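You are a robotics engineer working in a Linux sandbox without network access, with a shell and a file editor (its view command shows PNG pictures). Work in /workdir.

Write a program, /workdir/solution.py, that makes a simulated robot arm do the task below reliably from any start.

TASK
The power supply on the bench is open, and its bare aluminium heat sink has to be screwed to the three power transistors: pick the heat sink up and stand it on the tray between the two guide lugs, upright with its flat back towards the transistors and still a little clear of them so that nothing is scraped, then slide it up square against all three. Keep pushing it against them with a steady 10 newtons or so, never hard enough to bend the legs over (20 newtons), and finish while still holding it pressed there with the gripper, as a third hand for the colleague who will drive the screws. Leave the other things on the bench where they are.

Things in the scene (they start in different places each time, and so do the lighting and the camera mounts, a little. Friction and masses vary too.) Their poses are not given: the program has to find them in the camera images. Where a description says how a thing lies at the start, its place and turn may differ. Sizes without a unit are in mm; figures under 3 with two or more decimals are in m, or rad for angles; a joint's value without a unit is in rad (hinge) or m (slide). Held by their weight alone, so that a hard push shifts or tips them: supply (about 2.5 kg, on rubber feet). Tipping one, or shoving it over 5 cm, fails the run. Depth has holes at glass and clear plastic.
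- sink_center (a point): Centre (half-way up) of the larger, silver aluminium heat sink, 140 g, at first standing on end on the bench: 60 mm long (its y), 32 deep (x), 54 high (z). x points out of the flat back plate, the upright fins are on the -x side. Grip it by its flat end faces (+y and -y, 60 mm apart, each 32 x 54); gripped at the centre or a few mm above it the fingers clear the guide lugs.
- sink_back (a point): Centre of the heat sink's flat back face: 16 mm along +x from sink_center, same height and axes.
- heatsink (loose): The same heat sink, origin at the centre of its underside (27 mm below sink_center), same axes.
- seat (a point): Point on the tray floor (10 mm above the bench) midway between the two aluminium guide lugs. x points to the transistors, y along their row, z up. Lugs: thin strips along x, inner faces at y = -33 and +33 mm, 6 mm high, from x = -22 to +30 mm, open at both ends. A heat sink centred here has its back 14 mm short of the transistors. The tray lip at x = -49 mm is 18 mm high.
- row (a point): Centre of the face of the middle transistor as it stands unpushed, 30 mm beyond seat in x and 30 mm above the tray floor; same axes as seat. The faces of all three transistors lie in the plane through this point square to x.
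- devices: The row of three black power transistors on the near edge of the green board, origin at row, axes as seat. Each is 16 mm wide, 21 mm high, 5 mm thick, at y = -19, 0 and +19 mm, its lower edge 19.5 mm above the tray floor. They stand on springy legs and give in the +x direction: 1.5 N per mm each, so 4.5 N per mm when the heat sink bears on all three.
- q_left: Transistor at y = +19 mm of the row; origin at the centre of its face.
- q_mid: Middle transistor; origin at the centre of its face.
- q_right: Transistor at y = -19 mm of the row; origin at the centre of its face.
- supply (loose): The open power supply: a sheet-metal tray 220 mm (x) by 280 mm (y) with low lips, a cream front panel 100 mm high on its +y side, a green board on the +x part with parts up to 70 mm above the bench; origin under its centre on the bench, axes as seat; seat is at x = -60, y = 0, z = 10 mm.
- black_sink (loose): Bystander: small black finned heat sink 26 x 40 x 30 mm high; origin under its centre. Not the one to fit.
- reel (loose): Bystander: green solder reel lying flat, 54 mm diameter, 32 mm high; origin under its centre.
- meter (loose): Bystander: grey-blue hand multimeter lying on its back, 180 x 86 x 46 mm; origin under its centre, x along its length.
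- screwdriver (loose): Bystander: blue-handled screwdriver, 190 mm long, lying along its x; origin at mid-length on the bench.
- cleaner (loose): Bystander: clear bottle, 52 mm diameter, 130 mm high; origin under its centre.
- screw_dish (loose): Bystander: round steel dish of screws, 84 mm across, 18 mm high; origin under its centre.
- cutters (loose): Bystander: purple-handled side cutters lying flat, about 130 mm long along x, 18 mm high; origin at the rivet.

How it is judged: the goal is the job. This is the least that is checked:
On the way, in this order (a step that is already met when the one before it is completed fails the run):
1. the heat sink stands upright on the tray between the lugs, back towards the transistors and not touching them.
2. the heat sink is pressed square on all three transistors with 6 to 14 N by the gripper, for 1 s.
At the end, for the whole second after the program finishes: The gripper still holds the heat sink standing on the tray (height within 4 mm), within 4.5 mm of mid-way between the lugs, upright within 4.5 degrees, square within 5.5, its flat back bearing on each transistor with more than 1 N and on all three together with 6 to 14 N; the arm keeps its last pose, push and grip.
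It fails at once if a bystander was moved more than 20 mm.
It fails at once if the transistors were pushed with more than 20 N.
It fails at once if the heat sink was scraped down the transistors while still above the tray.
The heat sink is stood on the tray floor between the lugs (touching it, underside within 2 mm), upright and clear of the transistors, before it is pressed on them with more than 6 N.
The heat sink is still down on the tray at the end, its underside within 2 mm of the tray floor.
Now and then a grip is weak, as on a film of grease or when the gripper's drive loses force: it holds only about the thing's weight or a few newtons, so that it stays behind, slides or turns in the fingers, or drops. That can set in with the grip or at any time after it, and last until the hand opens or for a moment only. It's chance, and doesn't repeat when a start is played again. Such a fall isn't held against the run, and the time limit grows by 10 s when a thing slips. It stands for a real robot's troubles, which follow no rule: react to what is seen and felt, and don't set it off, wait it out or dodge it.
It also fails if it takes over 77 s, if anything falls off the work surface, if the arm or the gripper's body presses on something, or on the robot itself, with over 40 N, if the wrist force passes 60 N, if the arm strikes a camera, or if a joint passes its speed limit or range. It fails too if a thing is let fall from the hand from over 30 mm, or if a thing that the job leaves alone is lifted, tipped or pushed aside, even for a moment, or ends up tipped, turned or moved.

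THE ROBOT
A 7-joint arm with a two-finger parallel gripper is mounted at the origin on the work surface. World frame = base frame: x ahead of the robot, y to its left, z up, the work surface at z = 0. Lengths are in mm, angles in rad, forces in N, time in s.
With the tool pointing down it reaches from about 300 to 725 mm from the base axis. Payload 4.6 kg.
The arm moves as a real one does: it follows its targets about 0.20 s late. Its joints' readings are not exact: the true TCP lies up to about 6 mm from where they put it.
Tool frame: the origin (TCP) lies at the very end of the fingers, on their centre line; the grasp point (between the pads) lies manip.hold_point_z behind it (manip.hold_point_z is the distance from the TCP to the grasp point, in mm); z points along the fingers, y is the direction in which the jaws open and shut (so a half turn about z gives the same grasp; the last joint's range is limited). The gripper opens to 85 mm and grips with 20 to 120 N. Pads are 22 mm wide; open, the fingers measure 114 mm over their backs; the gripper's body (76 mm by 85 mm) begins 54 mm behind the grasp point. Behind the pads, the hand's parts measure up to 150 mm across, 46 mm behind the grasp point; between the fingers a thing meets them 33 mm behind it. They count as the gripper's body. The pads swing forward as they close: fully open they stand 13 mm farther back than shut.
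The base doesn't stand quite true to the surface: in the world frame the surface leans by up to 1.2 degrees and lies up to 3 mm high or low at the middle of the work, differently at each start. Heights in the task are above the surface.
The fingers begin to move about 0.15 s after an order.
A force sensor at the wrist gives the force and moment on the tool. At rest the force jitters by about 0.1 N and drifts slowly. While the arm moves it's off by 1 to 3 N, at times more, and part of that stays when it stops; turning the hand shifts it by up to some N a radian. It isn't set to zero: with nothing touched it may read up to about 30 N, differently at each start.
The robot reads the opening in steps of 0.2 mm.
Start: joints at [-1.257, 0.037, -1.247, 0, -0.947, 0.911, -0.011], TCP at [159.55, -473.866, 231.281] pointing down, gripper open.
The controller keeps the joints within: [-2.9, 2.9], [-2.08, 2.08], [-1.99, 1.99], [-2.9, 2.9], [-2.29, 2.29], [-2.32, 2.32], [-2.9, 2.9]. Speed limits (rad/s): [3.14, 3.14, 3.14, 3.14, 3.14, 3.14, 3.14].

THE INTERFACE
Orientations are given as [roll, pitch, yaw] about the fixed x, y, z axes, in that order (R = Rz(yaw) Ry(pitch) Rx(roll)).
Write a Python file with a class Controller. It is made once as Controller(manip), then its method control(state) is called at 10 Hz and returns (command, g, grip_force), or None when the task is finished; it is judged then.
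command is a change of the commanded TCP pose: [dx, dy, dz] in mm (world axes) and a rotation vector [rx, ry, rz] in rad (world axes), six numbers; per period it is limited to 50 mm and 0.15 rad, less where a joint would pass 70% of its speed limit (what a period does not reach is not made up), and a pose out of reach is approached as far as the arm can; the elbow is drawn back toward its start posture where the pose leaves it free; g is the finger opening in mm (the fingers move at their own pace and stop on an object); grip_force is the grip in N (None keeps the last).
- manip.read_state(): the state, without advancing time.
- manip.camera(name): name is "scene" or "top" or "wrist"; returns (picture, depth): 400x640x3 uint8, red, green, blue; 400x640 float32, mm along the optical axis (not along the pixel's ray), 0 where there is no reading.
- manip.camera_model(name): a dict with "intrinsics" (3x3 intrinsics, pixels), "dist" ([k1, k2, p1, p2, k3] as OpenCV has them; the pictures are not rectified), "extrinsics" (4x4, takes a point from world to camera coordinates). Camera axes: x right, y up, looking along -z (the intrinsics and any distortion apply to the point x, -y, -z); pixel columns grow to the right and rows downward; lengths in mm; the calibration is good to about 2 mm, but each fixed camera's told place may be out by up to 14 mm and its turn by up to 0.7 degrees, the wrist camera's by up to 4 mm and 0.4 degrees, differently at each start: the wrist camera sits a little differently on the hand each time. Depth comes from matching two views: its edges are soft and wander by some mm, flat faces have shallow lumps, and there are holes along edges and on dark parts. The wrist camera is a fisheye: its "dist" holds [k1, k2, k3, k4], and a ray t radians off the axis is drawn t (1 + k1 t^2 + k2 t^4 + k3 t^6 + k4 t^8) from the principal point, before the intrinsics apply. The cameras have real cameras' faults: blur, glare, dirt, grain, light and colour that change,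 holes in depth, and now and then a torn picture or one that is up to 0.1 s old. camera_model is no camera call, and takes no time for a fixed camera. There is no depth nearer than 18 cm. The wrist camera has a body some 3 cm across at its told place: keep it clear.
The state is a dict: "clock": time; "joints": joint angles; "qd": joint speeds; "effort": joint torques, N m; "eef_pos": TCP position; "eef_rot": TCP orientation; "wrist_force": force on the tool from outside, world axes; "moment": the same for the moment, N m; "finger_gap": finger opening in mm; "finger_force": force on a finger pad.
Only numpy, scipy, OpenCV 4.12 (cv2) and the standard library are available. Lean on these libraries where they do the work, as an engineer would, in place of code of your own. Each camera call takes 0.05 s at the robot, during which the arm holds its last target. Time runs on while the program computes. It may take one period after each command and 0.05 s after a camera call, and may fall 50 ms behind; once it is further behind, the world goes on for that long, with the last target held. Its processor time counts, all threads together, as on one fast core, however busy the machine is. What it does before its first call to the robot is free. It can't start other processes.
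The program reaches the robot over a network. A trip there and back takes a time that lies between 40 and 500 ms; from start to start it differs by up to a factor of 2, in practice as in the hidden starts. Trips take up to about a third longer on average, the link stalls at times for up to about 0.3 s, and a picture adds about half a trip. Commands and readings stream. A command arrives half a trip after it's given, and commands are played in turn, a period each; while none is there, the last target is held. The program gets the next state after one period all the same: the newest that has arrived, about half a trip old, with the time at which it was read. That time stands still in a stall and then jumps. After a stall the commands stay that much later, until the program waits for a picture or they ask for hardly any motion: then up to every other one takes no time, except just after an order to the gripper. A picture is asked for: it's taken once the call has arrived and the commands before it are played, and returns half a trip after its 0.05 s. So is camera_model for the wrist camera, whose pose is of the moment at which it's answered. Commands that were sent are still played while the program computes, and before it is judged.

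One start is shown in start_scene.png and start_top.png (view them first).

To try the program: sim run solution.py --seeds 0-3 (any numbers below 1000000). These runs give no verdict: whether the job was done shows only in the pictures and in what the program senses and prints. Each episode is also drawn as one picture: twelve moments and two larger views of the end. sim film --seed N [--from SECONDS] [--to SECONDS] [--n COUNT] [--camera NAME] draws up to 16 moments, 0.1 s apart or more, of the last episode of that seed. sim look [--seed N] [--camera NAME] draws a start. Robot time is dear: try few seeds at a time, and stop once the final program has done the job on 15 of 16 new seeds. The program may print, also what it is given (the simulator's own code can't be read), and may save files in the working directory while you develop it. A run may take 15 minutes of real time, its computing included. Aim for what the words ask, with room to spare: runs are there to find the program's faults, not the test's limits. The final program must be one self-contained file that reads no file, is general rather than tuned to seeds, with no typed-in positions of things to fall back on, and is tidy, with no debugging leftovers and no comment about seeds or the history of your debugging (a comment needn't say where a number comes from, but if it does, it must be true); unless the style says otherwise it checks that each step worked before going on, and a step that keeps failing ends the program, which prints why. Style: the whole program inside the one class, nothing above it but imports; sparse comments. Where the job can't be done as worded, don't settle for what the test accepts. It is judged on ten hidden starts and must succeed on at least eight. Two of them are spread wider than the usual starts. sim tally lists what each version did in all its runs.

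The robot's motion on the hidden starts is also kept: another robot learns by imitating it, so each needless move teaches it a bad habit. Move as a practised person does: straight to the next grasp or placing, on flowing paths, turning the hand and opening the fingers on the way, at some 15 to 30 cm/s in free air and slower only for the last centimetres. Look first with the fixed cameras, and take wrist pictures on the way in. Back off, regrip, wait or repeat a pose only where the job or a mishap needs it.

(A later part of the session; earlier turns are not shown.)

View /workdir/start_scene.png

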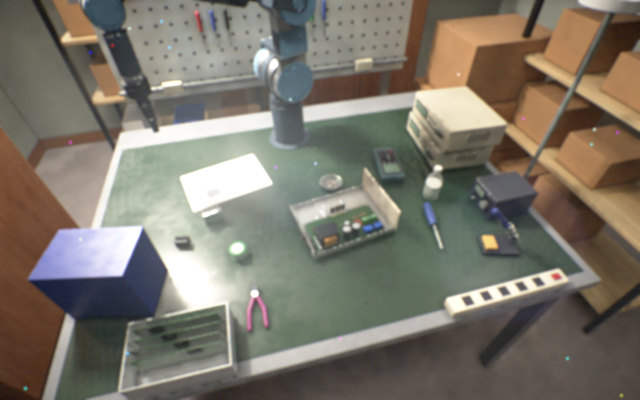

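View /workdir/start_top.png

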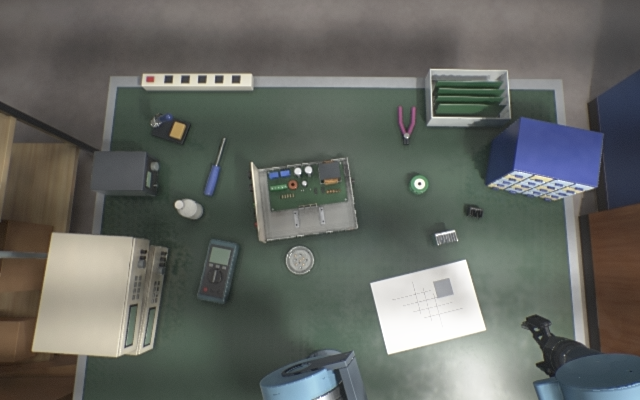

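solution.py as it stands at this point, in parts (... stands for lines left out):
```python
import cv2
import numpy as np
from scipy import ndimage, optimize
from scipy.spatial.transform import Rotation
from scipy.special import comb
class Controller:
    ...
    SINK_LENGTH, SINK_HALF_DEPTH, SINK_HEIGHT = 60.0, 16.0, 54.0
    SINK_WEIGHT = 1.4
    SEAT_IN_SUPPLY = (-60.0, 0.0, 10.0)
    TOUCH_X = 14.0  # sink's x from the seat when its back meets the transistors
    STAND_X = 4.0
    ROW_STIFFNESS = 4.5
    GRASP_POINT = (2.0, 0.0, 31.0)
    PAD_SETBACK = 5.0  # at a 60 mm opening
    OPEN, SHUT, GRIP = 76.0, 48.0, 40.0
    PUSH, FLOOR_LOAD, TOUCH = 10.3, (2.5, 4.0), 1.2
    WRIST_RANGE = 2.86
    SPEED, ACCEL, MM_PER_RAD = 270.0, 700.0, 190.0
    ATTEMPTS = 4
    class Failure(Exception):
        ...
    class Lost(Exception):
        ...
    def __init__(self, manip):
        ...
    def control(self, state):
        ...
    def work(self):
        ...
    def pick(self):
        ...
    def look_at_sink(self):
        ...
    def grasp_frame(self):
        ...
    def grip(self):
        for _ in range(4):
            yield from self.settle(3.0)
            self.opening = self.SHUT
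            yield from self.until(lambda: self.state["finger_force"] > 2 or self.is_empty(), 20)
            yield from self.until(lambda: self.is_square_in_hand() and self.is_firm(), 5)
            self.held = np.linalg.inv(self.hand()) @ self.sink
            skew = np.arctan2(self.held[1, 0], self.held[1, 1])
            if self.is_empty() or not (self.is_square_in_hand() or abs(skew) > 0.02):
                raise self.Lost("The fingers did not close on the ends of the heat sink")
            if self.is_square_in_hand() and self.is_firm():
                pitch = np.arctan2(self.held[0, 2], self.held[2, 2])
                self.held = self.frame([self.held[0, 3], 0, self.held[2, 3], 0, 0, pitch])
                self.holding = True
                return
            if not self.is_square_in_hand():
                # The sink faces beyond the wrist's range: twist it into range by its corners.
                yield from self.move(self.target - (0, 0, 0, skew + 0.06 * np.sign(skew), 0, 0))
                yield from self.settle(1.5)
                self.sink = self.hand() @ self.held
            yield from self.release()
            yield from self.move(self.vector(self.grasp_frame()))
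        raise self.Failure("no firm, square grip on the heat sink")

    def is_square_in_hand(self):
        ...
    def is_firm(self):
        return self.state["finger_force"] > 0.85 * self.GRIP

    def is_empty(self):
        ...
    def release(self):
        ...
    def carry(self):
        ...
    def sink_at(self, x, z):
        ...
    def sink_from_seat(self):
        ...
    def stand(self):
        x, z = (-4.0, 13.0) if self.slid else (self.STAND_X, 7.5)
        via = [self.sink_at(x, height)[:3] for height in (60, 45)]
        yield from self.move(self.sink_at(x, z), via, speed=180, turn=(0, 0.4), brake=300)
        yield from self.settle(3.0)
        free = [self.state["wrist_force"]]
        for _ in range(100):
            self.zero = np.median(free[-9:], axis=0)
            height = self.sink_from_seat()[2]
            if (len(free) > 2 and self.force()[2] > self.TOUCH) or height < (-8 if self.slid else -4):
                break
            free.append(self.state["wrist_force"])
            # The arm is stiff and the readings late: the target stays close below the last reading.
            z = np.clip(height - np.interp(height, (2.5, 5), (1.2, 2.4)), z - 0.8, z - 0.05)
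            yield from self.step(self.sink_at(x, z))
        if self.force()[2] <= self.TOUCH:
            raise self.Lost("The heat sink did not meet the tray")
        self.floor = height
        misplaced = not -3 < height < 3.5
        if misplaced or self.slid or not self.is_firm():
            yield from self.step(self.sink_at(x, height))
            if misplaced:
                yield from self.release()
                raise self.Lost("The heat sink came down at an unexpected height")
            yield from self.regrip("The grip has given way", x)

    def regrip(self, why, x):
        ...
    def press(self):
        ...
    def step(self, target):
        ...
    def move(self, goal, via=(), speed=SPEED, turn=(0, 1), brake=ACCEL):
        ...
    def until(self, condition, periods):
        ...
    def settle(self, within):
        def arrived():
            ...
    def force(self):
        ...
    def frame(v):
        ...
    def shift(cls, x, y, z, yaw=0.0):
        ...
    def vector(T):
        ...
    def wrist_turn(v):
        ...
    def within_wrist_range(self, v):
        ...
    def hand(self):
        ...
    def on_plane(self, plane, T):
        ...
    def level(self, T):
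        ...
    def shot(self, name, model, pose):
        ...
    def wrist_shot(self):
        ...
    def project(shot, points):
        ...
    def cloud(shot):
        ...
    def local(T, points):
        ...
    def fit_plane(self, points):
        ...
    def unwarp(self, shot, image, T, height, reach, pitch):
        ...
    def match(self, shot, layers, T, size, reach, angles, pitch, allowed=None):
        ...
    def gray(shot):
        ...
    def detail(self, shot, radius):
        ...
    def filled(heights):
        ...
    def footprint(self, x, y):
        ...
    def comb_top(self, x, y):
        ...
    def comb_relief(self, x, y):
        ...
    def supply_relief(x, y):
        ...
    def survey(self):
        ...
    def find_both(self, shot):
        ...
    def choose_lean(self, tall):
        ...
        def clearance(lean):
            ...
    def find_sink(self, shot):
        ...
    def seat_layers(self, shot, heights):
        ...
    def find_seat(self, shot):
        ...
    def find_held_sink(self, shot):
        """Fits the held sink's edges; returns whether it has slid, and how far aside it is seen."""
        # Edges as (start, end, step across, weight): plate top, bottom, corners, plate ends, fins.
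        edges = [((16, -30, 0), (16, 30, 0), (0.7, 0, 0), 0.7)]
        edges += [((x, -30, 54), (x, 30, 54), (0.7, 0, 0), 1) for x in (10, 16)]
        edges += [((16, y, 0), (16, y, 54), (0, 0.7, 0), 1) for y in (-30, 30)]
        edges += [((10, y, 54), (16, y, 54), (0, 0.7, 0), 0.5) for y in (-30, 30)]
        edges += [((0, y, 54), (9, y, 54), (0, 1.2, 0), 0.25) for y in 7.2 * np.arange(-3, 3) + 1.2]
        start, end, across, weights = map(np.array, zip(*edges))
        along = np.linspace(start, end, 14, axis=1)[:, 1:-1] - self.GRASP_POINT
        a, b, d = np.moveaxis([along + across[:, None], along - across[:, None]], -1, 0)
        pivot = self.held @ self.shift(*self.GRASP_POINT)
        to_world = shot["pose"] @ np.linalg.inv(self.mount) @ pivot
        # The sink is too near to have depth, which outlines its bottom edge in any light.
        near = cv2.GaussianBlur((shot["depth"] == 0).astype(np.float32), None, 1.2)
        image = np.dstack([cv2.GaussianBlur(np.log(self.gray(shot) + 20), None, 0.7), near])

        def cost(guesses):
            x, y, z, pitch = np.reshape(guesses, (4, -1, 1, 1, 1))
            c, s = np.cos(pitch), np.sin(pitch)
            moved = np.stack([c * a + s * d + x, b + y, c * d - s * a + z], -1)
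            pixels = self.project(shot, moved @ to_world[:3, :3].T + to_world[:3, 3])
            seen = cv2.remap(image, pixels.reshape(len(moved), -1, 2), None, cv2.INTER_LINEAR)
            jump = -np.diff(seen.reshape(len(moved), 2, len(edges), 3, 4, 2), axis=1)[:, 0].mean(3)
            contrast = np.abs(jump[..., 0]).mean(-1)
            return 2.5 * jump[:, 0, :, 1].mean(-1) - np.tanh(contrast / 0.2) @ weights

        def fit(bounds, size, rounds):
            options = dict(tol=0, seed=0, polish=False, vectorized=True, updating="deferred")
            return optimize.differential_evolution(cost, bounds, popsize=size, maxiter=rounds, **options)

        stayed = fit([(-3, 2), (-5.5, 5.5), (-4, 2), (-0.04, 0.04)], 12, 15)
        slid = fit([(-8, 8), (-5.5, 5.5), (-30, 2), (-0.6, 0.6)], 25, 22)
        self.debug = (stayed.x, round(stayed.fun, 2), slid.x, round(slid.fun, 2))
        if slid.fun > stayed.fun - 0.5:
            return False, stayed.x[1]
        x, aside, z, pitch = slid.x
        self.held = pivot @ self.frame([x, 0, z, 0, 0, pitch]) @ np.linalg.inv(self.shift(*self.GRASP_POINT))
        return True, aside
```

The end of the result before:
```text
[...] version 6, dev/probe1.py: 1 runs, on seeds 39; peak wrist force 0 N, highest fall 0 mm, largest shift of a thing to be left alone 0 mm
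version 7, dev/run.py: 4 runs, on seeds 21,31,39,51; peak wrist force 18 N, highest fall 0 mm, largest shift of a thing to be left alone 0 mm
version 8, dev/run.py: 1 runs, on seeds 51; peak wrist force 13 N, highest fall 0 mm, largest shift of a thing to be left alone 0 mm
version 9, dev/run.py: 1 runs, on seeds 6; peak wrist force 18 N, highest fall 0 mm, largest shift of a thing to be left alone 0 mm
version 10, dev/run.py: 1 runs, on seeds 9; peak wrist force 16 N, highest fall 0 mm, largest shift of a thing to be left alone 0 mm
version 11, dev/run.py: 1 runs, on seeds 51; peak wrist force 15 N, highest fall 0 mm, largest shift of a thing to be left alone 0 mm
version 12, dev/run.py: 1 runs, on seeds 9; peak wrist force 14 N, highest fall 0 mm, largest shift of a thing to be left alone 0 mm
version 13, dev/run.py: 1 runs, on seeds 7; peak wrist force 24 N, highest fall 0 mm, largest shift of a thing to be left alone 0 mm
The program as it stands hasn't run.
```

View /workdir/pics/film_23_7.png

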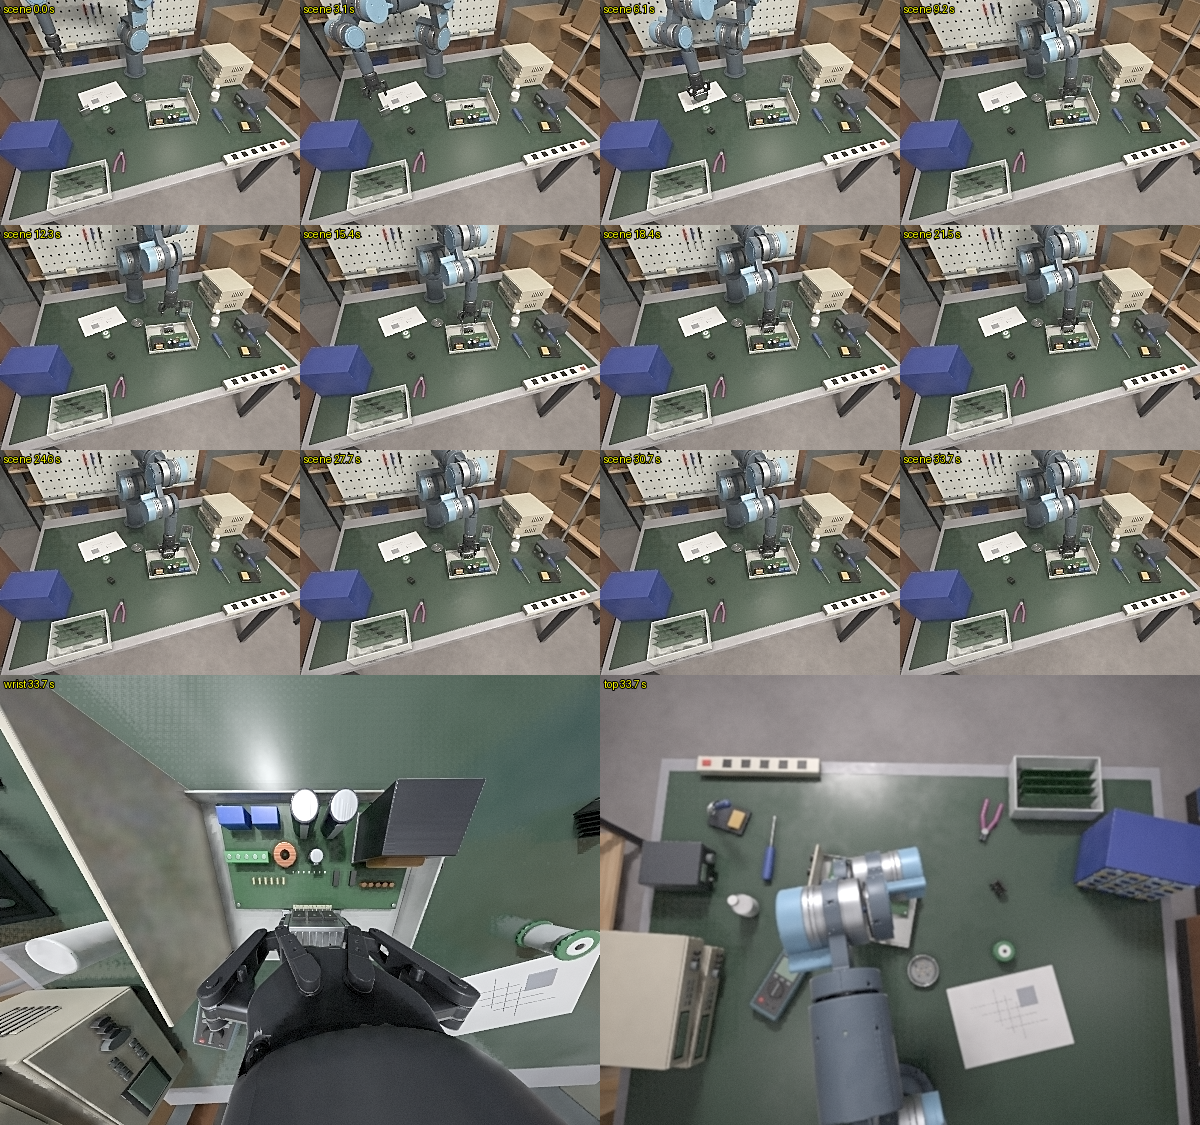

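```bash
cd /workdir; python3 - <<'E'
s=open('solution.py').read()
def R(a,b):
    global s
    assert a in s,a
    s=s.replace(a,b)
R('''                raise self.Lost("The fingers did not close''','''                yield from self.release()
                raise self.Lost("The fingers did not close''')
R("0.85 * self.GRIP","0.93 * self.GRIP")
R('''        self.debug = (stayed.x, round(stayed.fun, 2), slid.x, round(slid.fun, 2))
''','')
open('solution.py','w').write(s)
E
cat solution.py; awk 'length>120' solution.py | wc -l
```

```text
import cv2
import numpy as np
from scipy import ndimage, optimize
from scipy.spatial.transform import Rotation
from scipy.special import comb


class Controller:
    """Picks up the heat sink, stands it between the lugs and holds it on the transistors.

    Frames are 4x4 matrices with z up. The hand frame is the tool frame turned half round its
    x axis; the wrist camera is on its +x side, which is also the side of the sink's back.
    Hand targets are vectors [x, y, z, yaw, tilt_x, tilt_y], so that yaw can pass +-pi.
    """

    SINK_LENGTH, SINK_HALF_DEPTH, SINK_HEIGHT = 60.0, 16.0, 54.0
    SINK_WEIGHT = 1.4
    SEAT_IN_SUPPLY = (-60.0, 0.0, 10.0)
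    TOUCH_X = 14.0  # sink's x from the seat when its back meets the transistors
    STAND_X = 4.0
    ROW_STIFFNESS = 4.5
    GRASP_POINT = (2.0, 0.0, 31.0)
    PAD_SETBACK = 5.0  # at a 60 mm opening
    OPEN, SHUT, GRIP = 76.0, 48.0, 40.0
    PUSH, FLOOR_LOAD, TOUCH = 10.3, (2.5, 4.0), 1.2
    WRIST_RANGE = 2.86
    SPEED, ACCEL, MM_PER_RAD = 270.0, 700.0, 190.0
    ATTEMPTS = 4

    class Failure(Exception):
        pass

    class Lost(Exception):
        """The sink is no longer in the fingers."""

    def __init__(self, manip):
        cv2.setNumThreads(1)
        self.manip = manip
        self.opening = 85.0
        self.holding = False
        self.job = self.work()

    def control(self, state):
        self.state = state
        try:
            return next(self.job), self.opening, self.GRIP
        except StopIteration:
            return None
        except self.Failure as why:
            print(f"Stopped: {why}")
            return None

    # ---- the job

    def work(self):
        self.target = self.vector(self.hand())
        self.survey()
        for _ in range(self.ATTEMPTS):
            try:
                yield from self.pick()
                yield from self.carry()
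                yield from self.stand()
                yield from self.press()
                return
            except self.Lost as why:
                print(f"{why}; picking it up again")
                self.holding = False
                self.sink = self.level(self.hand() @ self.held)
        raise self.Failure("the heat sink keeps getting away")

    def pick(self):
        self.opening = self.OPEN
        yield from self.look_at_sink()
        grasp = self.vector(self.grasp_frame())
        via = [grasp[:3] + self.sink[:3, 2] * height for height in (82, 67)]
        yield from self.move(grasp, via, speed=180, turn=(0, 0.45), brake=350)
        yield from self.grip()

    def look_at_sink(self):
        for _ in range(4):
            guess = self.level(self.sink)
            yield from self.move(self.vector(guess @ self.shift(-5, 0, 120)), turn=(0, 0.95))
            yield from self.settle(2.0)
            if self.find_sink(self.wrist_shot()):
                turn = self.within_wrist_range(self.vector(self.sink))[3] - self.target[3]
                if abs(turn) < 0.6 and np.linalg.norm((self.sink - guess)[:2, 3]) < 70:
                    return
        raise self.Failure("no upright heat sink is seen where it should be")

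    def grasp_frame(self):
        pads = self.shift(*self.GRASP_POINT) @ self.frame([0, 0, 0, 0, 0, -self.lean])
        return self.sink @ pads @ self.shift(0, 0, -self.manip.hold_point_z - self.PAD_SETBACK)

    def grip(self):
        for _ in range(4):
            yield from self.settle(3.0)
            self.opening = self.SHUT
            yield from self.until(lambda: self.state["finger_force"] > 2 or self.is_empty(), 20)
            yield from self.until(lambda: self.is_square_in_hand() and self.is_firm(), 5)
            self.held = np.linalg.inv(self.hand()) @ self.sink
            skew = np.arctan2(self.held[1, 0], self.held[1, 1])
            if self.is_empty() or not (self.is_square_in_hand() or abs(skew) > 0.02):
                yield from self.release()
                raise self.Lost("The fingers did not close on the ends of the heat sink")
            if self.is_square_in_hand() and self.is_firm():
                pitch = np.arctan2(self.held[0, 2], self.held[2, 2])
                self.held = self.frame([self.held[0, 3], 0, self.held[2, 3], 0, 0, pitch])
                self.holding = True
                return
            if not self.is_square_in_hand():
                # The sink faces beyond the wrist's range: twist it into range by its corners.
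                yield from self.move(self.target - (0, 0, 0, skew + 0.06 * np.sign(skew), 0, 0))
                yield from self.settle(1.5)
                self.sink = self.hand() @ self.held
            yield from self.release()
            yield from self.move(self.vector(self.grasp_frame()))
        raise self.Failure("no firm, square grip on the heat sink")

    def is_square_in_hand(self):
        return self.state["finger_gap"] < self.SINK_LENGTH + 0.3

    def is_firm(self):
        return self.state["finger_force"] > 0.93 * self.GRIP

    def is_empty(self):
        return self.state["finger_gap"] < self.SINK_LENGTH - 5

    def release(self):
        self.holding = False
        self.opening = self.OPEN
        yield from self.until(lambda: self.state["finger_gap"] > self.OPEN - 3, 20)

    def carry(self):
        view = self.vector(self.seat @ self.shift(-8, 0, 94))
        start, rise = self.target[:3], np.array([0, 0, view[2] - self.target[2]])
        via = [start + rise * 0.9, start + rise * 1.1, start + rise * 1.1]
        yield from self.move(view, via, turn=(0.12, 0.97))
        for _ in range(3):
            yield from self.settle(1.5)
            shot = self.wrist_shot()
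            if self.find_seat(shot):
                self.slid, aside = self.find_held_sink(shot)
                # The fingers centre the sink, so what it seems to lie aside is the camera's error.
                self.mount[1, 3] -= aside
                self.seat[:3, 3] -= aside * self.hand()[:3, 1]
                return
        raise self.Failure("the lugs and transistors are not seen")

    def sink_at(self, x, z):
        """Hand target that has the held sink upright at (x, 0, z) from the seat."""
        return self.vector(self.seat @ self.shift(x, 0, z) @ np.linalg.inv(self.held))

    def sink_from_seat(self):
        return (np.linalg.inv(self.seat) @ self.hand() @ self.held)[:3, 3]

    def stand(self):
        x, z = (-4.0, 13.0) if self.slid else (self.STAND_X, 7.5)
        via = [self.sink_at(x, height)[:3] for height in (60, 45)]
        yield from self.move(self.sink_at(x, z), via, speed=180, turn=(0, 0.4), brake=300)
        yield from self.settle(3.0)
        free = [self.state["wrist_force"]]
        for _ in range(100):
            self.zero = np.median(free[-9:], axis=0)
            height = self.sink_from_seat()[2]
            if (len(free) > 2 and self.force()[2] > self.TOUCH) or height < (-8 if self.slid else -4):
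                break
            free.append(self.state["wrist_force"])
            # The arm is stiff and the readings late: the target stays close below the last reading.
            z = np.clip(height - np.interp(height, (2.5, 5), (1.2, 2.4)), z - 0.8, z - 0.05)
            yield from self.step(self.sink_at(x, z))
        if self.force()[2] <= self.TOUCH:
            raise self.Lost("The heat sink did not meet the tray")
        self.floor = height
        misplaced = not -3 < height < 3.5
        if misplaced or self.slid or not self.is_firm():
            yield from self.step(self.sink_at(x, height))
            if misplaced:
                yield from self.release()
                raise self.Lost("The heat sink came down at an unexpected height")
            yield from self.regrip("The grip has given way", x)

    def regrip(self, why, x):
        """Lets the sink stand at x from the seat and takes a new grip on it."""
        print(f"{why}; gripping it afresh")
        self.sink = self.seat @ self.shift(x, 0, 0)
        yield from self.release()
        yield from self.move(self.vector(self.grasp_frame()), speed=60)
        yield from self.settle(1.5)
        self.zero = self.state["wrist_force"] - (0, 0, self.SINK_WEIGHT)
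        yield from self.grip()
        self.floor = self.sink_from_seat()[2]

    def press(self):
        for _ in range(3):
            x, z, steady = self.sink_from_seat()[0], self.floor, 0
            for period in range(150):
                push, load = -self.force()[0], self.force()[2]
                if x < self.TOUCH_X - 1 and push < 3:
                    x += 1.2
                else:
                    x += np.clip(0.04 * (self.PUSH - push), -0.6, 0.4)
                reached = self.sink_from_seat()[0]
                x = min(x, reached + 4 + (self.PUSH - push) / self.ROW_STIFFNESS)
                if period >= 7:
                    z += np.clip(0.014 * (load - np.clip(load, *self.FLOOR_LOAD)), -0.04, 0.08)
                yield from self.step(self.sink_at(x, z))
                travel = reached - self.TOUCH_X
                steady = steady + 1 if abs(push - self.PUSH) < 1.2 else 0
                if steady >= 13:
                    if travel < -5:
                        raise self.Failure("the heat sink is caught short of the transistors")
                    print(f"Holding the heat sink on the transistors with {push:.1f} N")
                    return
                if travel - push / self.ROW_STIFFNESS > 4.5:
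                    break
            else:
                raise self.Failure("the push does not become steady")
            yield from self.regrip("The heat sink slides in the fingers under the push", self.TOUCH_X + 1)
        raise self.Failure("the grip keeps giving way under the push")

    # ---- motion and touch

    def step(self, target):
        if self.holding and self.is_empty():
            raise self.Lost("The heat sink slipped out of the fingers")
        turn = self.frame(target)[:3, :3] @ self.frame(self.target)[:3, :3].T
        command = np.r_[target[:3] - self.target[:3], Rotation.from_matrix(turn).as_rotvec()]
        self.target = target
        yield command

    def move(self, goal, via=(), speed=SPEED, turn=(0, 1), brake=ACCEL):
        """Follows a Bezier curve to the goal, turning over the given share of its length."""
        goal = self.within_wrist_range(goal)
        knots = np.array([self.target[:3], *via, goal[:3]])
        u, k, n = np.linspace(0, 1, 200)[:, None], np.arange(len(knots)), len(knots) - 1
        line = (comb(n, k) * u**k * (1 - u) ** (n - k)) @ knots
        along = np.r_[0, np.cumsum(np.linalg.norm(np.diff(line, axis=0), axis=1) + 1e-6)]
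        phase = (along / along[-1] - turn[0]) / (turn[1] - turn[0])
        share = np.cumsum(np.clip(np.minimum(phase, 1 - phase), 0, 0.12) * np.diff(along, prepend=0))
        share /= share[-1]
        path = np.c_[line, self.target[3:] + share[:, None] * (goal - self.target)[3:]]
        path = self.within_wrist_range(path)
        turning = np.linalg.norm(np.diff(path[:, 3:], axis=0), axis=1)
        turning = np.maximum(turning, 0.8 * np.abs(np.diff(self.wrist_turn(path))))
        ds = np.maximum(np.diff(along), self.MM_PER_RAD * turning)
        s = np.cumsum(ds) - ds / 2
        pace = np.minimum(speed, np.sqrt(2 * np.minimum(self.ACCEL * s, brake * (ds.sum() - s))))
        t = np.r_[0, np.cumsum(ds / pace)]
        for now in np.linspace(0, t[-1], int(t[-1] * 10) + 2)[1:]:
            yield from self.step(np.array([np.interp(now, t, column) for column in path.T]))

    def until(self, condition, periods):
        for _ in range(periods):
            if condition():
                return True
            yield from self.step(self.target)
        return condition()

    def settle(self, within):
        def arrived():
            error = np.linalg.inv(self.frame(self.target)) @ self.hand()
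            turn = Rotation.from_matrix(error[:3, :3]).magnitude()
            return max(np.linalg.norm(error[:3, 3]), 100 * turn) < within

        if (yield from self.until(arrived, 15)):
            return
        goal, self.target = self.target, self.vector(self.hand())
        yield from self.move(goal, speed=60)
        yield from self.until(arrived, 10)
        if np.linalg.norm(self.state["eef_pos"] - goal[:3]) > 6:
            raise self.Failure("the arm does not reach its target")

    def force(self):
        return (self.state["wrist_force"] - self.zero) @ self.seat[:3, :3]

    # ---- frames

    @staticmethod
    def frame(v):
        T = np.eye(4)
        T[:3, :3] = (Rotation.from_rotvec([v[4], v[5], 0]) * Rotation.from_rotvec([0, 0, v[3]])).as_matrix()
        T[:3, 3] = v[:3]
        return T

    @classmethod
    def shift(cls, x, y, z, yaw=0.0):
        return cls.frame([x, y, z, yaw, 0, 0])

    @staticmethod
    def vector(T):
        """The inverse of frame, with the yaw that lies within half a turn of the arm's heading."""
        tilt = Rotation.align_vectors(T[:3, 2], [0, 0, 1])[0]
        x_axis = tilt.inv().apply(T[:3, 0])
        heading = np.arctan2(T[1, 3], T[0, 3])
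        turn = (np.arctan2(x_axis[1], x_axis[0]) - heading + np.pi) % (2 * np.pi) - np.pi
        return np.r_[T[:3, 3], heading + turn, tilt.as_rotvec()[:2]]

    @staticmethod
    def wrist_turn(v):
        return v[..., 3] - np.arctan2(v[..., 1], v[..., 0])

    def within_wrist_range(self, v):
        turn = self.wrist_turn(v)
        excess = turn - np.clip(turn, -self.WRIST_RANGE, self.WRIST_RANGE)
        return v - np.multiply.outer(excess, [0, 0, 0, 1, 0, 0])

    def hand(self):
        T = np.eye(4)
        T[:3, :3] = Rotation.from_euler("xyz", self.state["eef_rot"]).as_matrix() * [1, -1, -1]
        T[:3, 3] = self.state["eef_pos"]
        return T

    def on_plane(self, plane, T):
        """T stood upright on the plane z = plane . (x, y, 1)."""
        x, y, _, yaw = self.vector(T)[:4]
        return self.frame([x, y, plane @ [x, y, 1], yaw, plane[1], -plane[0]])

    def level(self, T):
        """T stood upright on what lies below it, the tray or the bench."""
        x, y = (np.linalg.inv(self.seat) @ T)[:2, 3] + self.SEAT_IN_SUPPLY[:2]
        if abs(x) < 110 and abs(y) < 140:
            normal = self.seat[:3, 2]
            return self.on_plane(np.r_[-normal[:2], normal @ self.seat[:3, 3]] / normal[2], T)
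        return self.on_plane(self.bench, T)

    # ---- pictures

    def shot(self, name, model, pose):
        picture, depth = self.manip.camera(name)
        self.state = self.manip.read_state()
        return dict(model, fisheye=name == "wrist", pose=pose(), depth=depth, picture=picture)

    def wrist_shot(self):
        return self.shot("wrist", self.wrist_model, lambda: self.hand() @ self.mount)

    @staticmethod
    def project(shot, points):
        p = (points - shot["pose"][:3, 3]) @ shot["pose"][:3, :3] * [1, -1, -1]
        flat = (p[..., :2] / np.maximum(p[..., 2:], 1)).reshape(-1, 1, 2)
        K, dist = shot["intrinsics"], np.asarray(shot["dist"], float)
        if shot["fisheye"]:
            pixels = cv2.fisheye.distortPoints(flat, K, dist[:4])
        else:
            pixels = cv2.projectPoints(p.reshape(-1, 3), np.zeros(3), np.zeros(3), K, dist)[0]
        return pixels.reshape(*points.shape[:-1], 2).astype(np.float32)

    @staticmethod
    def cloud(shot):
        """World point for each pixel, NaN where there is no depth."""
        v, u = np.nonzero(shot["depth"])
        points = np.full((*shot["depth"].shape, 3), np.nan, np.float32)
        if len(v):
            undistort = cv2.fisheye.undistortPoints if shot["fisheye"] else cv2.undistortPoints
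            pixels = np.c_[u, v].astype(np.float32)[:, None]
            flat = undistort(pixels, shot["intrinsics"], np.asarray(shot["dist"], float))[:, 0]
            rays = np.c_[flat, np.ones(len(v))] * [1, -1, -1]
            seen = rays * shot["depth"][v, u, None] @ shot["pose"][:3, :3].T + shot["pose"][:3, 3]
            points[v, u] = np.where(np.abs(flat).max(1, keepdims=True) < 2, seen, np.nan)
        return points

    @staticmethod
    def local(T, points):
        return (points - T[:3, 3]) @ T[:3, :3]

    def fit_plane(self, points):
        if len(points) < 300:
            return None
        points = points[:: len(points) // 5000 + 1]
        A, z = np.c_[points[:, :2], np.ones(len(points))], points[:, 2]
        inside = np.abs(z - np.percentile(z, 35)) < 15
        for limit in (8, 5, 4, 3, 2.5, 2.5):
            plane = np.linalg.lstsq(A[inside], z[inside], rcond=None)[0]
            inside = np.abs(A @ plane - z) < limit
        return plane

    def unwarp(self, shot, image, T, height, reach, pitch):
        """The image laid out on the plane at a height in frame T: rows along x, columns along y."""
        n = int(reach / pitch) // 4 * 4 + 4
        x, y = np.mgrid[-n : n + 1 : 4, -n : n + 1 : 4] * pitch
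        pixels = self.project(shot, np.dstack([x, y, np.full(x.shape, height)]) @ T[:3, :3].T + T[:3, 3])
        pixels = cv2.warpAffine(pixels, np.diag([4.0, 4.0, 0])[:2], (2 * n + 1, 2 * n + 1))
        return cv2.remap(image.astype(np.float32), pixels, None, cv2.INTER_LINEAR, borderMode=cv2.BORDER_REPLICATE)

    def match(self, shot, layers, T, size, reach, angles, pitch, allowed=None):
        """Finds a flat pattern near frame T by correlation; returns its frame and mean score.

        Each layer is (image, height of the pattern in T, pattern(x, y), blur in mm, weight).
        """
        half = np.round(np.array(size) / pitch).astype(int)
        x, y = np.mgrid[-4 * half[0] : 4 * half[0] + 1, -4 * half[1] : 4 * half[1] + 1] * pitch / 4
        views = []
        for image, height, pattern, blur, weight in layers:
            template = cv2.GaussianBlur(pattern(x, y).astype(np.float32), None, 4 * blur / pitch)[::4, ::4]
            view = self.unwarp(shot, image, T, height, reach + np.hypot(*size), pitch)
            views.append((view, np.ascontiguousarray(template), weight))
        span = half + int(reach / pitch)
        places = np.mgrid[half[0] - span[0] : span[0] - half[0] + 1, half[1] - span[1] : span[1] - half[1] + 1] * pitch
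        best = (-np.inf, T)
        for angle in angles:
            c, s = np.cos(angle), np.sin(angle)
            R = np.array([[c, s], [-s, c]])
            total = 0
            for view, template, weight in views:
                warp = np.c_[R, len(view) // 2 - R @ span[::-1]]
                turned = cv2.warpAffine(view, warp, tuple(2 * span[::-1] + 1), flags=cv2.INTER_LINEAR | cv2.WARP_INVERSE_MAP)
                total = total + weight * cv2.matchTemplate(turned, template, cv2.TM_CCOEFF_NORMED)
            i, j = np.unravel_index(np.argmax(total), total.shape)
            if total[i, j] > best[0]:
                best = (total[i, j], T @ self.shift(0, 0, 0, angle) @ self.shift(*places[:, i, j], 0))
        return best[1], best[0] / sum(layer[4] for layer in layers)

    @staticmethod
    def gray(shot):
        return cv2.cvtColor(shot["picture"], cv2.COLOR_RGB2GRAY).astype(np.float32)

    def detail(self, shot, radius):
        gray = np.log(self.gray(shot) + 20)
        return gray - cv2.GaussianBlur(gray, None, radius)

    @staticmethod
    def filled(heights):
        holes = np.isnan(heights)
        return heights[tuple(ndimage.distance_transform_edt(holes, return_distances=False, return_indices=True))]

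    # ---- what the things look like from above

    def footprint(self, x, y):
        return (np.abs(x) < self.SINK_HALF_DEPTH) & (np.abs(y) < self.SINK_LENGTH / 2)

    def comb_top(self, x, y):
        fins = np.abs((y + 3.6) % 7.2 - 3.6) < 1.1
        return self.footprint(x, y) & ((x > 10) | fins)

    def comb_relief(self, x, y):
        return self.footprint(x, y) * np.where(x > 10, 1.0, 0.7)

    @staticmethod
    def supply_relief(x, y):
        tray = (np.abs(x) < 110) & (np.abs(y) < 140)
        lip = tray & ((np.abs(x) > 107) | (y < -136))
        board = tray & (x > -24) & (y < 112) & (y > -124)
        row = (np.abs(x + 27.5) < 3) & (np.abs(y) < 27)
        panel = (np.abs(x) < 110) & (y > 137)
        return np.select([panel | row, board, lip, tray], [27, 21, 18, 10])

    # ---- finding things

    def survey(self):
        self.wrist_model = self.manip.camera_model("wrist")
        self.mount = np.linalg.inv(self.wrist_model["extrinsics"] @ self.hand())
        model = self.manip.camera_model("top")
        for _ in range(3):
            if self.find_both(self.shot("top", model, lambda: np.linalg.inv(model["extrinsics"]))):
                return
        raise self.Failure("the supply and the heat sink are not both seen from above")

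    def find_both(self, shot):
        points = self.cloud(shot)
        radius = np.hypot(points[..., 0], points[..., 1])
        workspace = (radius > 250) & (radius < 800) & (points[..., 0] > 150)
        plane = self.fit_plane(points[workspace])
        if plane is None:
            return False
        middle = self.on_plane(plane, self.shift(500, 0, 0))
        heights = self.filled(self.local(middle, points)[..., 2])

        layers = [(np.clip(heights, 0, 27), 15, self.supply_relief, 3, 1)]
        supply, _ = self.match(shot, layers, middle, (128, 152), 320, np.radians(np.arange(-180, 180, 6)), 8)
        supply, score = self.match(shot, layers, supply, (128, 152), 14, np.radians(np.arange(-5, 5.1, 0.5)), 2)
        if score < 0.65:
            return False

        on_supply = (np.abs(self.local(supply, points)[..., :2]) < (120, 160)).all(-1)
        beside_tall = ndimage.maximum_filter(heights, 11) > 72
        labels, _ = ndimage.label(workspace & ~on_supply & ~beside_tall & (heights > 39), np.ones((3, 3)))
        layers = [
            (self.detail(shot, 5), self.SINK_HEIGHT, self.comb_top, 1.8, 1),
            (np.clip(heights, 0, 56), self.SINK_HEIGHT, self.comb_relief, 2, 0.6),
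            (np.clip(heights, 0, 22), self.SINK_HEIGHT * 0.7, self.footprint, 2, 0.6),
        ]
        tall = points[(heights > 72) & (heights < 230) & (shot["depth"] > 0)]
        found = []
        for index, box in enumerate(ndimage.find_objects(labels), 1):
            blob = labels[box] == index
            centre, top = points[box][blob].mean(0), np.percentile(heights[box][blob], 90)
            if 10 < blob.sum() < 450 and 45 < top < 59 and np.all(np.hypot(*(tall - centre)[:, :2].T) > 30):
                guess = self.on_plane(plane, self.shift(*centre))
                found.append(self.match(shot, layers, guess, (27, 42), 21, np.radians(np.arange(0, 360, 10)), 3))
        if not found:
            return False
        sink, _ = max(found, key=lambda result: result[1])
        angles = np.radians(np.arange(-8, 9, 2))
        sink, score = self.match(shot, layers, sink, (22, 36), 7, np.r_[angles, angles + np.pi], 1)
        if score < 0.5:
            return False
        self.lean = self.choose_lean(self.local(sink, tall))

        # The camera's height is known less well than the bench's, which is near z = 0.
        self.bench = plane - [0, 0, middle[2, 3]]
        self.sink = self.on_plane(self.bench, sink)
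        self.seat = self.on_plane(self.bench, supply) @ self.shift(*self.SEAT_IN_SUPPLY)
        self.aligned = False
        return True

    def choose_lean(self, tall):
        """Least lean about the sink's length that keeps hand and camera off tall neighbours."""
        tall = tall[np.hypot(tall[:, 0], tall[:, 1]) < 160]
        boxes = [((0, 0, 160), (38, 43, 106)), ((0, 0, 60), (20, 72, 25))]
        camera = self.mount[:3, 3] - (0, 0, self.manip.hold_point_z + self.PAD_SETBACK)

        def clearance(lean):
            p = self.local(self.shift(*self.GRASP_POINT) @ self.frame([0, 0, 0, 0, 0, -lean]), tall)
            gaps = [np.linalg.norm(np.maximum(np.abs(p - mid) - half, 0), axis=1) for mid, half in boxes]
            gaps.append(np.linalg.norm(p - camera, axis=1) - 22)
            return np.sort(np.r_[np.min(gaps, axis=0), [99] * 4])[3]

        return max(np.radians([0, 10, -10, 20]), key=lambda lean: min(clearance(lean), 10))

    def find_sink(self, shot):
        points = self.cloud(shot)
        guess = self.sink
        if not self.aligned:
            plane = self.fit_plane(points[np.linalg.norm(points[..., :2] - guess[:2, 3], axis=-1) < 170])
            if plane is None:
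                return False
            self.bench = plane
            guess = self.on_plane(plane, guess)
        relief = np.nan_to_num(np.clip(self.local(guess, points)[..., 2] / self.SINK_HEIGHT, 0, 1), nan=0.5)
        layers = [
            (self.detail(shot, 6), self.SINK_HEIGHT, self.comb_top, 1.0, 1),
            (relief, self.SINK_HEIGHT, self.comb_relief, 1.5, 0.7),
        ]
        near = np.radians(np.arange(-9, 10, 3))
        angles = np.radians(np.arange(0, 360, 4)) if self.aligned else np.r_[near, near + np.pi]
        sink, _ = self.match(shot, layers, guess, (22, 36), 90 if self.aligned else 45, angles, 1.5)
        sink, score = self.match(shot, layers, self.level(sink), (22, 36), 4, np.radians(np.arange(-3, 3.1, 0.5)), 0.5)
        if score < 0.45:
            return False
        if not self.aligned:
            # The top camera's error is much the same at the supply as at the sink.
            self.seat[:2, 3] += (sink - guess)[:2, 3]
            self.seat = self.on_plane(self.bench, self.seat) @ self.shift(0, 0, self.SEAT_IN_SUPPLY[2])
            self.aligned = True
        self.sink = sink
        return True

    def seat_layers(self, shot, heights):
        gray = self.gray(shot)
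        low = np.clip(self.filled(np.where(heights < 14, heights, np.nan)), -2, 10)
        # Patterns are drawn about a point 10 mm beyond the seat.
        board = lambda x, y: x > 26
        lugs = lambda x, y: (np.abs(np.abs(y) - 34) < 1) & (x > -32) & (x < 20)
        row = lambda x, y: (np.abs(x - 22.5) < 2.5) & (np.abs(y) < 27) & (np.abs(np.abs(y) - 9.5) > 1.5)
        screws = lambda x, y: np.hypot(np.abs(x + 6) - 18, np.abs(y) - 41) < 2.2
        ridges = cv2.morphologyEx(low.astype(np.float32), cv2.MORPH_TOPHAT, np.ones((1, 7)))
        spots = cv2.morphologyEx(gray, cv2.MORPH_BLACKHAT, np.ones((1, 7)))
        spots = np.minimum(spots, cv2.morphologyEx(gray, cv2.MORPH_BLACKHAT, np.ones((7, 1))))
        return [
            (low, 9.5, board, 1, 2),
            (ridges, 6, lugs, 1, 1),
            (np.nan_to_num(heights) > 28, 40.5, row, 1, 0.6),
            (spots, 2, screws, 1, 0.6),
        ]

    def find_seat(self, shot):
        points = self.cloud(shot)
        x, y, z = np.moveaxis(self.local(self.seat, points), -1, 0)
        floor = (x > -35) & (x < 15) & (np.abs(y) < 110) & (np.abs(z) < 15)
        if floor.sum() < 300:
            return False
        seat = self.seat @ self.shift(0, 0, np.median(z[floor]))
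        layers = self.seat_layers(shot, z - np.median(z[floor]))
        centre, _ = self.match(shot, layers, seat @ self.shift(10, 0, 0), (34, 60), 24, np.radians([-3, 0, 3]), 1)
        centre, _ = self.match(shot, layers[:1], centre, (34, 80), 2, np.radians(np.arange(-3, 3.1, 0.3)), 0.8)
        centre, score = self.match(shot, layers, centre, (34, 60), 5, [0], 0.5)
        if score < 0.57:
            return False
        seat = centre @ self.shift(-10, 0, 0)
        x, y, z = np.moveaxis(self.local(seat, points), -1, 0)
        self.seat = seat @ self.shift(0, 0, np.nanmedian(z[(np.abs(x) < 20) & (np.abs(y) < 28)]))
        return True

    def find_held_sink(self, shot):
        """Fits the held sink's edges; returns whether it has slid, and how far aside it is seen."""
        # Edges as (start, end, step across, weight): plate top, bottom, corners, plate ends, fins.
        edges = [((16, -30, 0), (16, 30, 0), (0.7, 0, 0), 0.7)]
        edges += [((x, -30, 54), (x, 30, 54), (0.7, 0, 0), 1) for x in (10, 16)]
        edges += [((16, y, 0), (16, y, 54), (0, 0.7, 0), 1) for y in (-30, 30)]
        edges += [((10, y, 54), (16, y, 54), (0, 0.7, 0), 0.5) for y in (-30, 30)]
        edges += [((0, y, 54), (9, y, 54), (0, 1.2, 0), 0.25) for y in 7.2 * np.arange(-3, 3) + 1.2]
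        start, end, across, weights = map(np.array, zip(*edges))
        along = np.linspace(start, end, 14, axis=1)[:, 1:-1] - self.GRASP_POINT
        a, b, d = np.moveaxis([along + across[:, None], along - across[:, None]], -1, 0)
        pivot = self.held @ self.shift(*self.GRASP_POINT)
        to_world = shot["pose"] @ np.linalg.inv(self.mount) @ pivot
        # The sink is too near to have depth, which outlines its bottom edge in any light.
        near = cv2.GaussianBlur((shot["depth"] == 0).astype(np.float32), None, 1.2)
        image = np.dstack([cv2.GaussianBlur(np.log(self.gray(shot) + 20), None, 0.7), near])

        def cost(guesses):
            x, y, z, pitch = np.reshape(guesses, (4, -1, 1, 1, 1))
            c, s = np.cos(pitch), np.sin(pitch)
            moved = np.stack([c * a + s * d + x, b + y, c * d - s * a + z], -1)
            pixels = self.project(shot, moved @ to_world[:3, :3].T + to_world[:3, 3])
            seen = cv2.remap(image, pixels.reshape(len(moved), -1, 2), None, cv2.INTER_LINEAR)
            jump = -np.diff(seen.reshape(len(moved), 2, len(edges), 3, 4, 2), axis=1)[:, 0].mean(3)
            contrast = np.abs(jump[..., 0]).mean(-1)
            return 2.5 * jump[:, 0, :, 1].mean(-1) - np.tanh(contrast / 0.2) @ weights

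        def fit(bounds, size, rounds):
            options = dict(tol=0, seed=0, polish=False, vectorized=True, updating="deferred")
            return optimize.differential_evolution(cost, bounds, popsize=size, maxiter=rounds, **options)

        stayed = fit([(-3, 2), (-5.5, 5.5), (-4, 2), (-0.04, 0.04)], 12, 15)
        slid = fit([(-8, 8), (-5.5, 5.5), (-30, 2), (-0.6, 0.6)], 25, 22)
        if slid.fun > stayed.fun - 0.5:
            return False, stayed.x[1]
        x, aside, z, pitch = slid.x
        self.held = pivot @ self.frame([x, 0, z, 0, 0, pitch]) @ np.linalg.inv(self.shift(*self.GRASP_POINT))
        return True, aside
1
```

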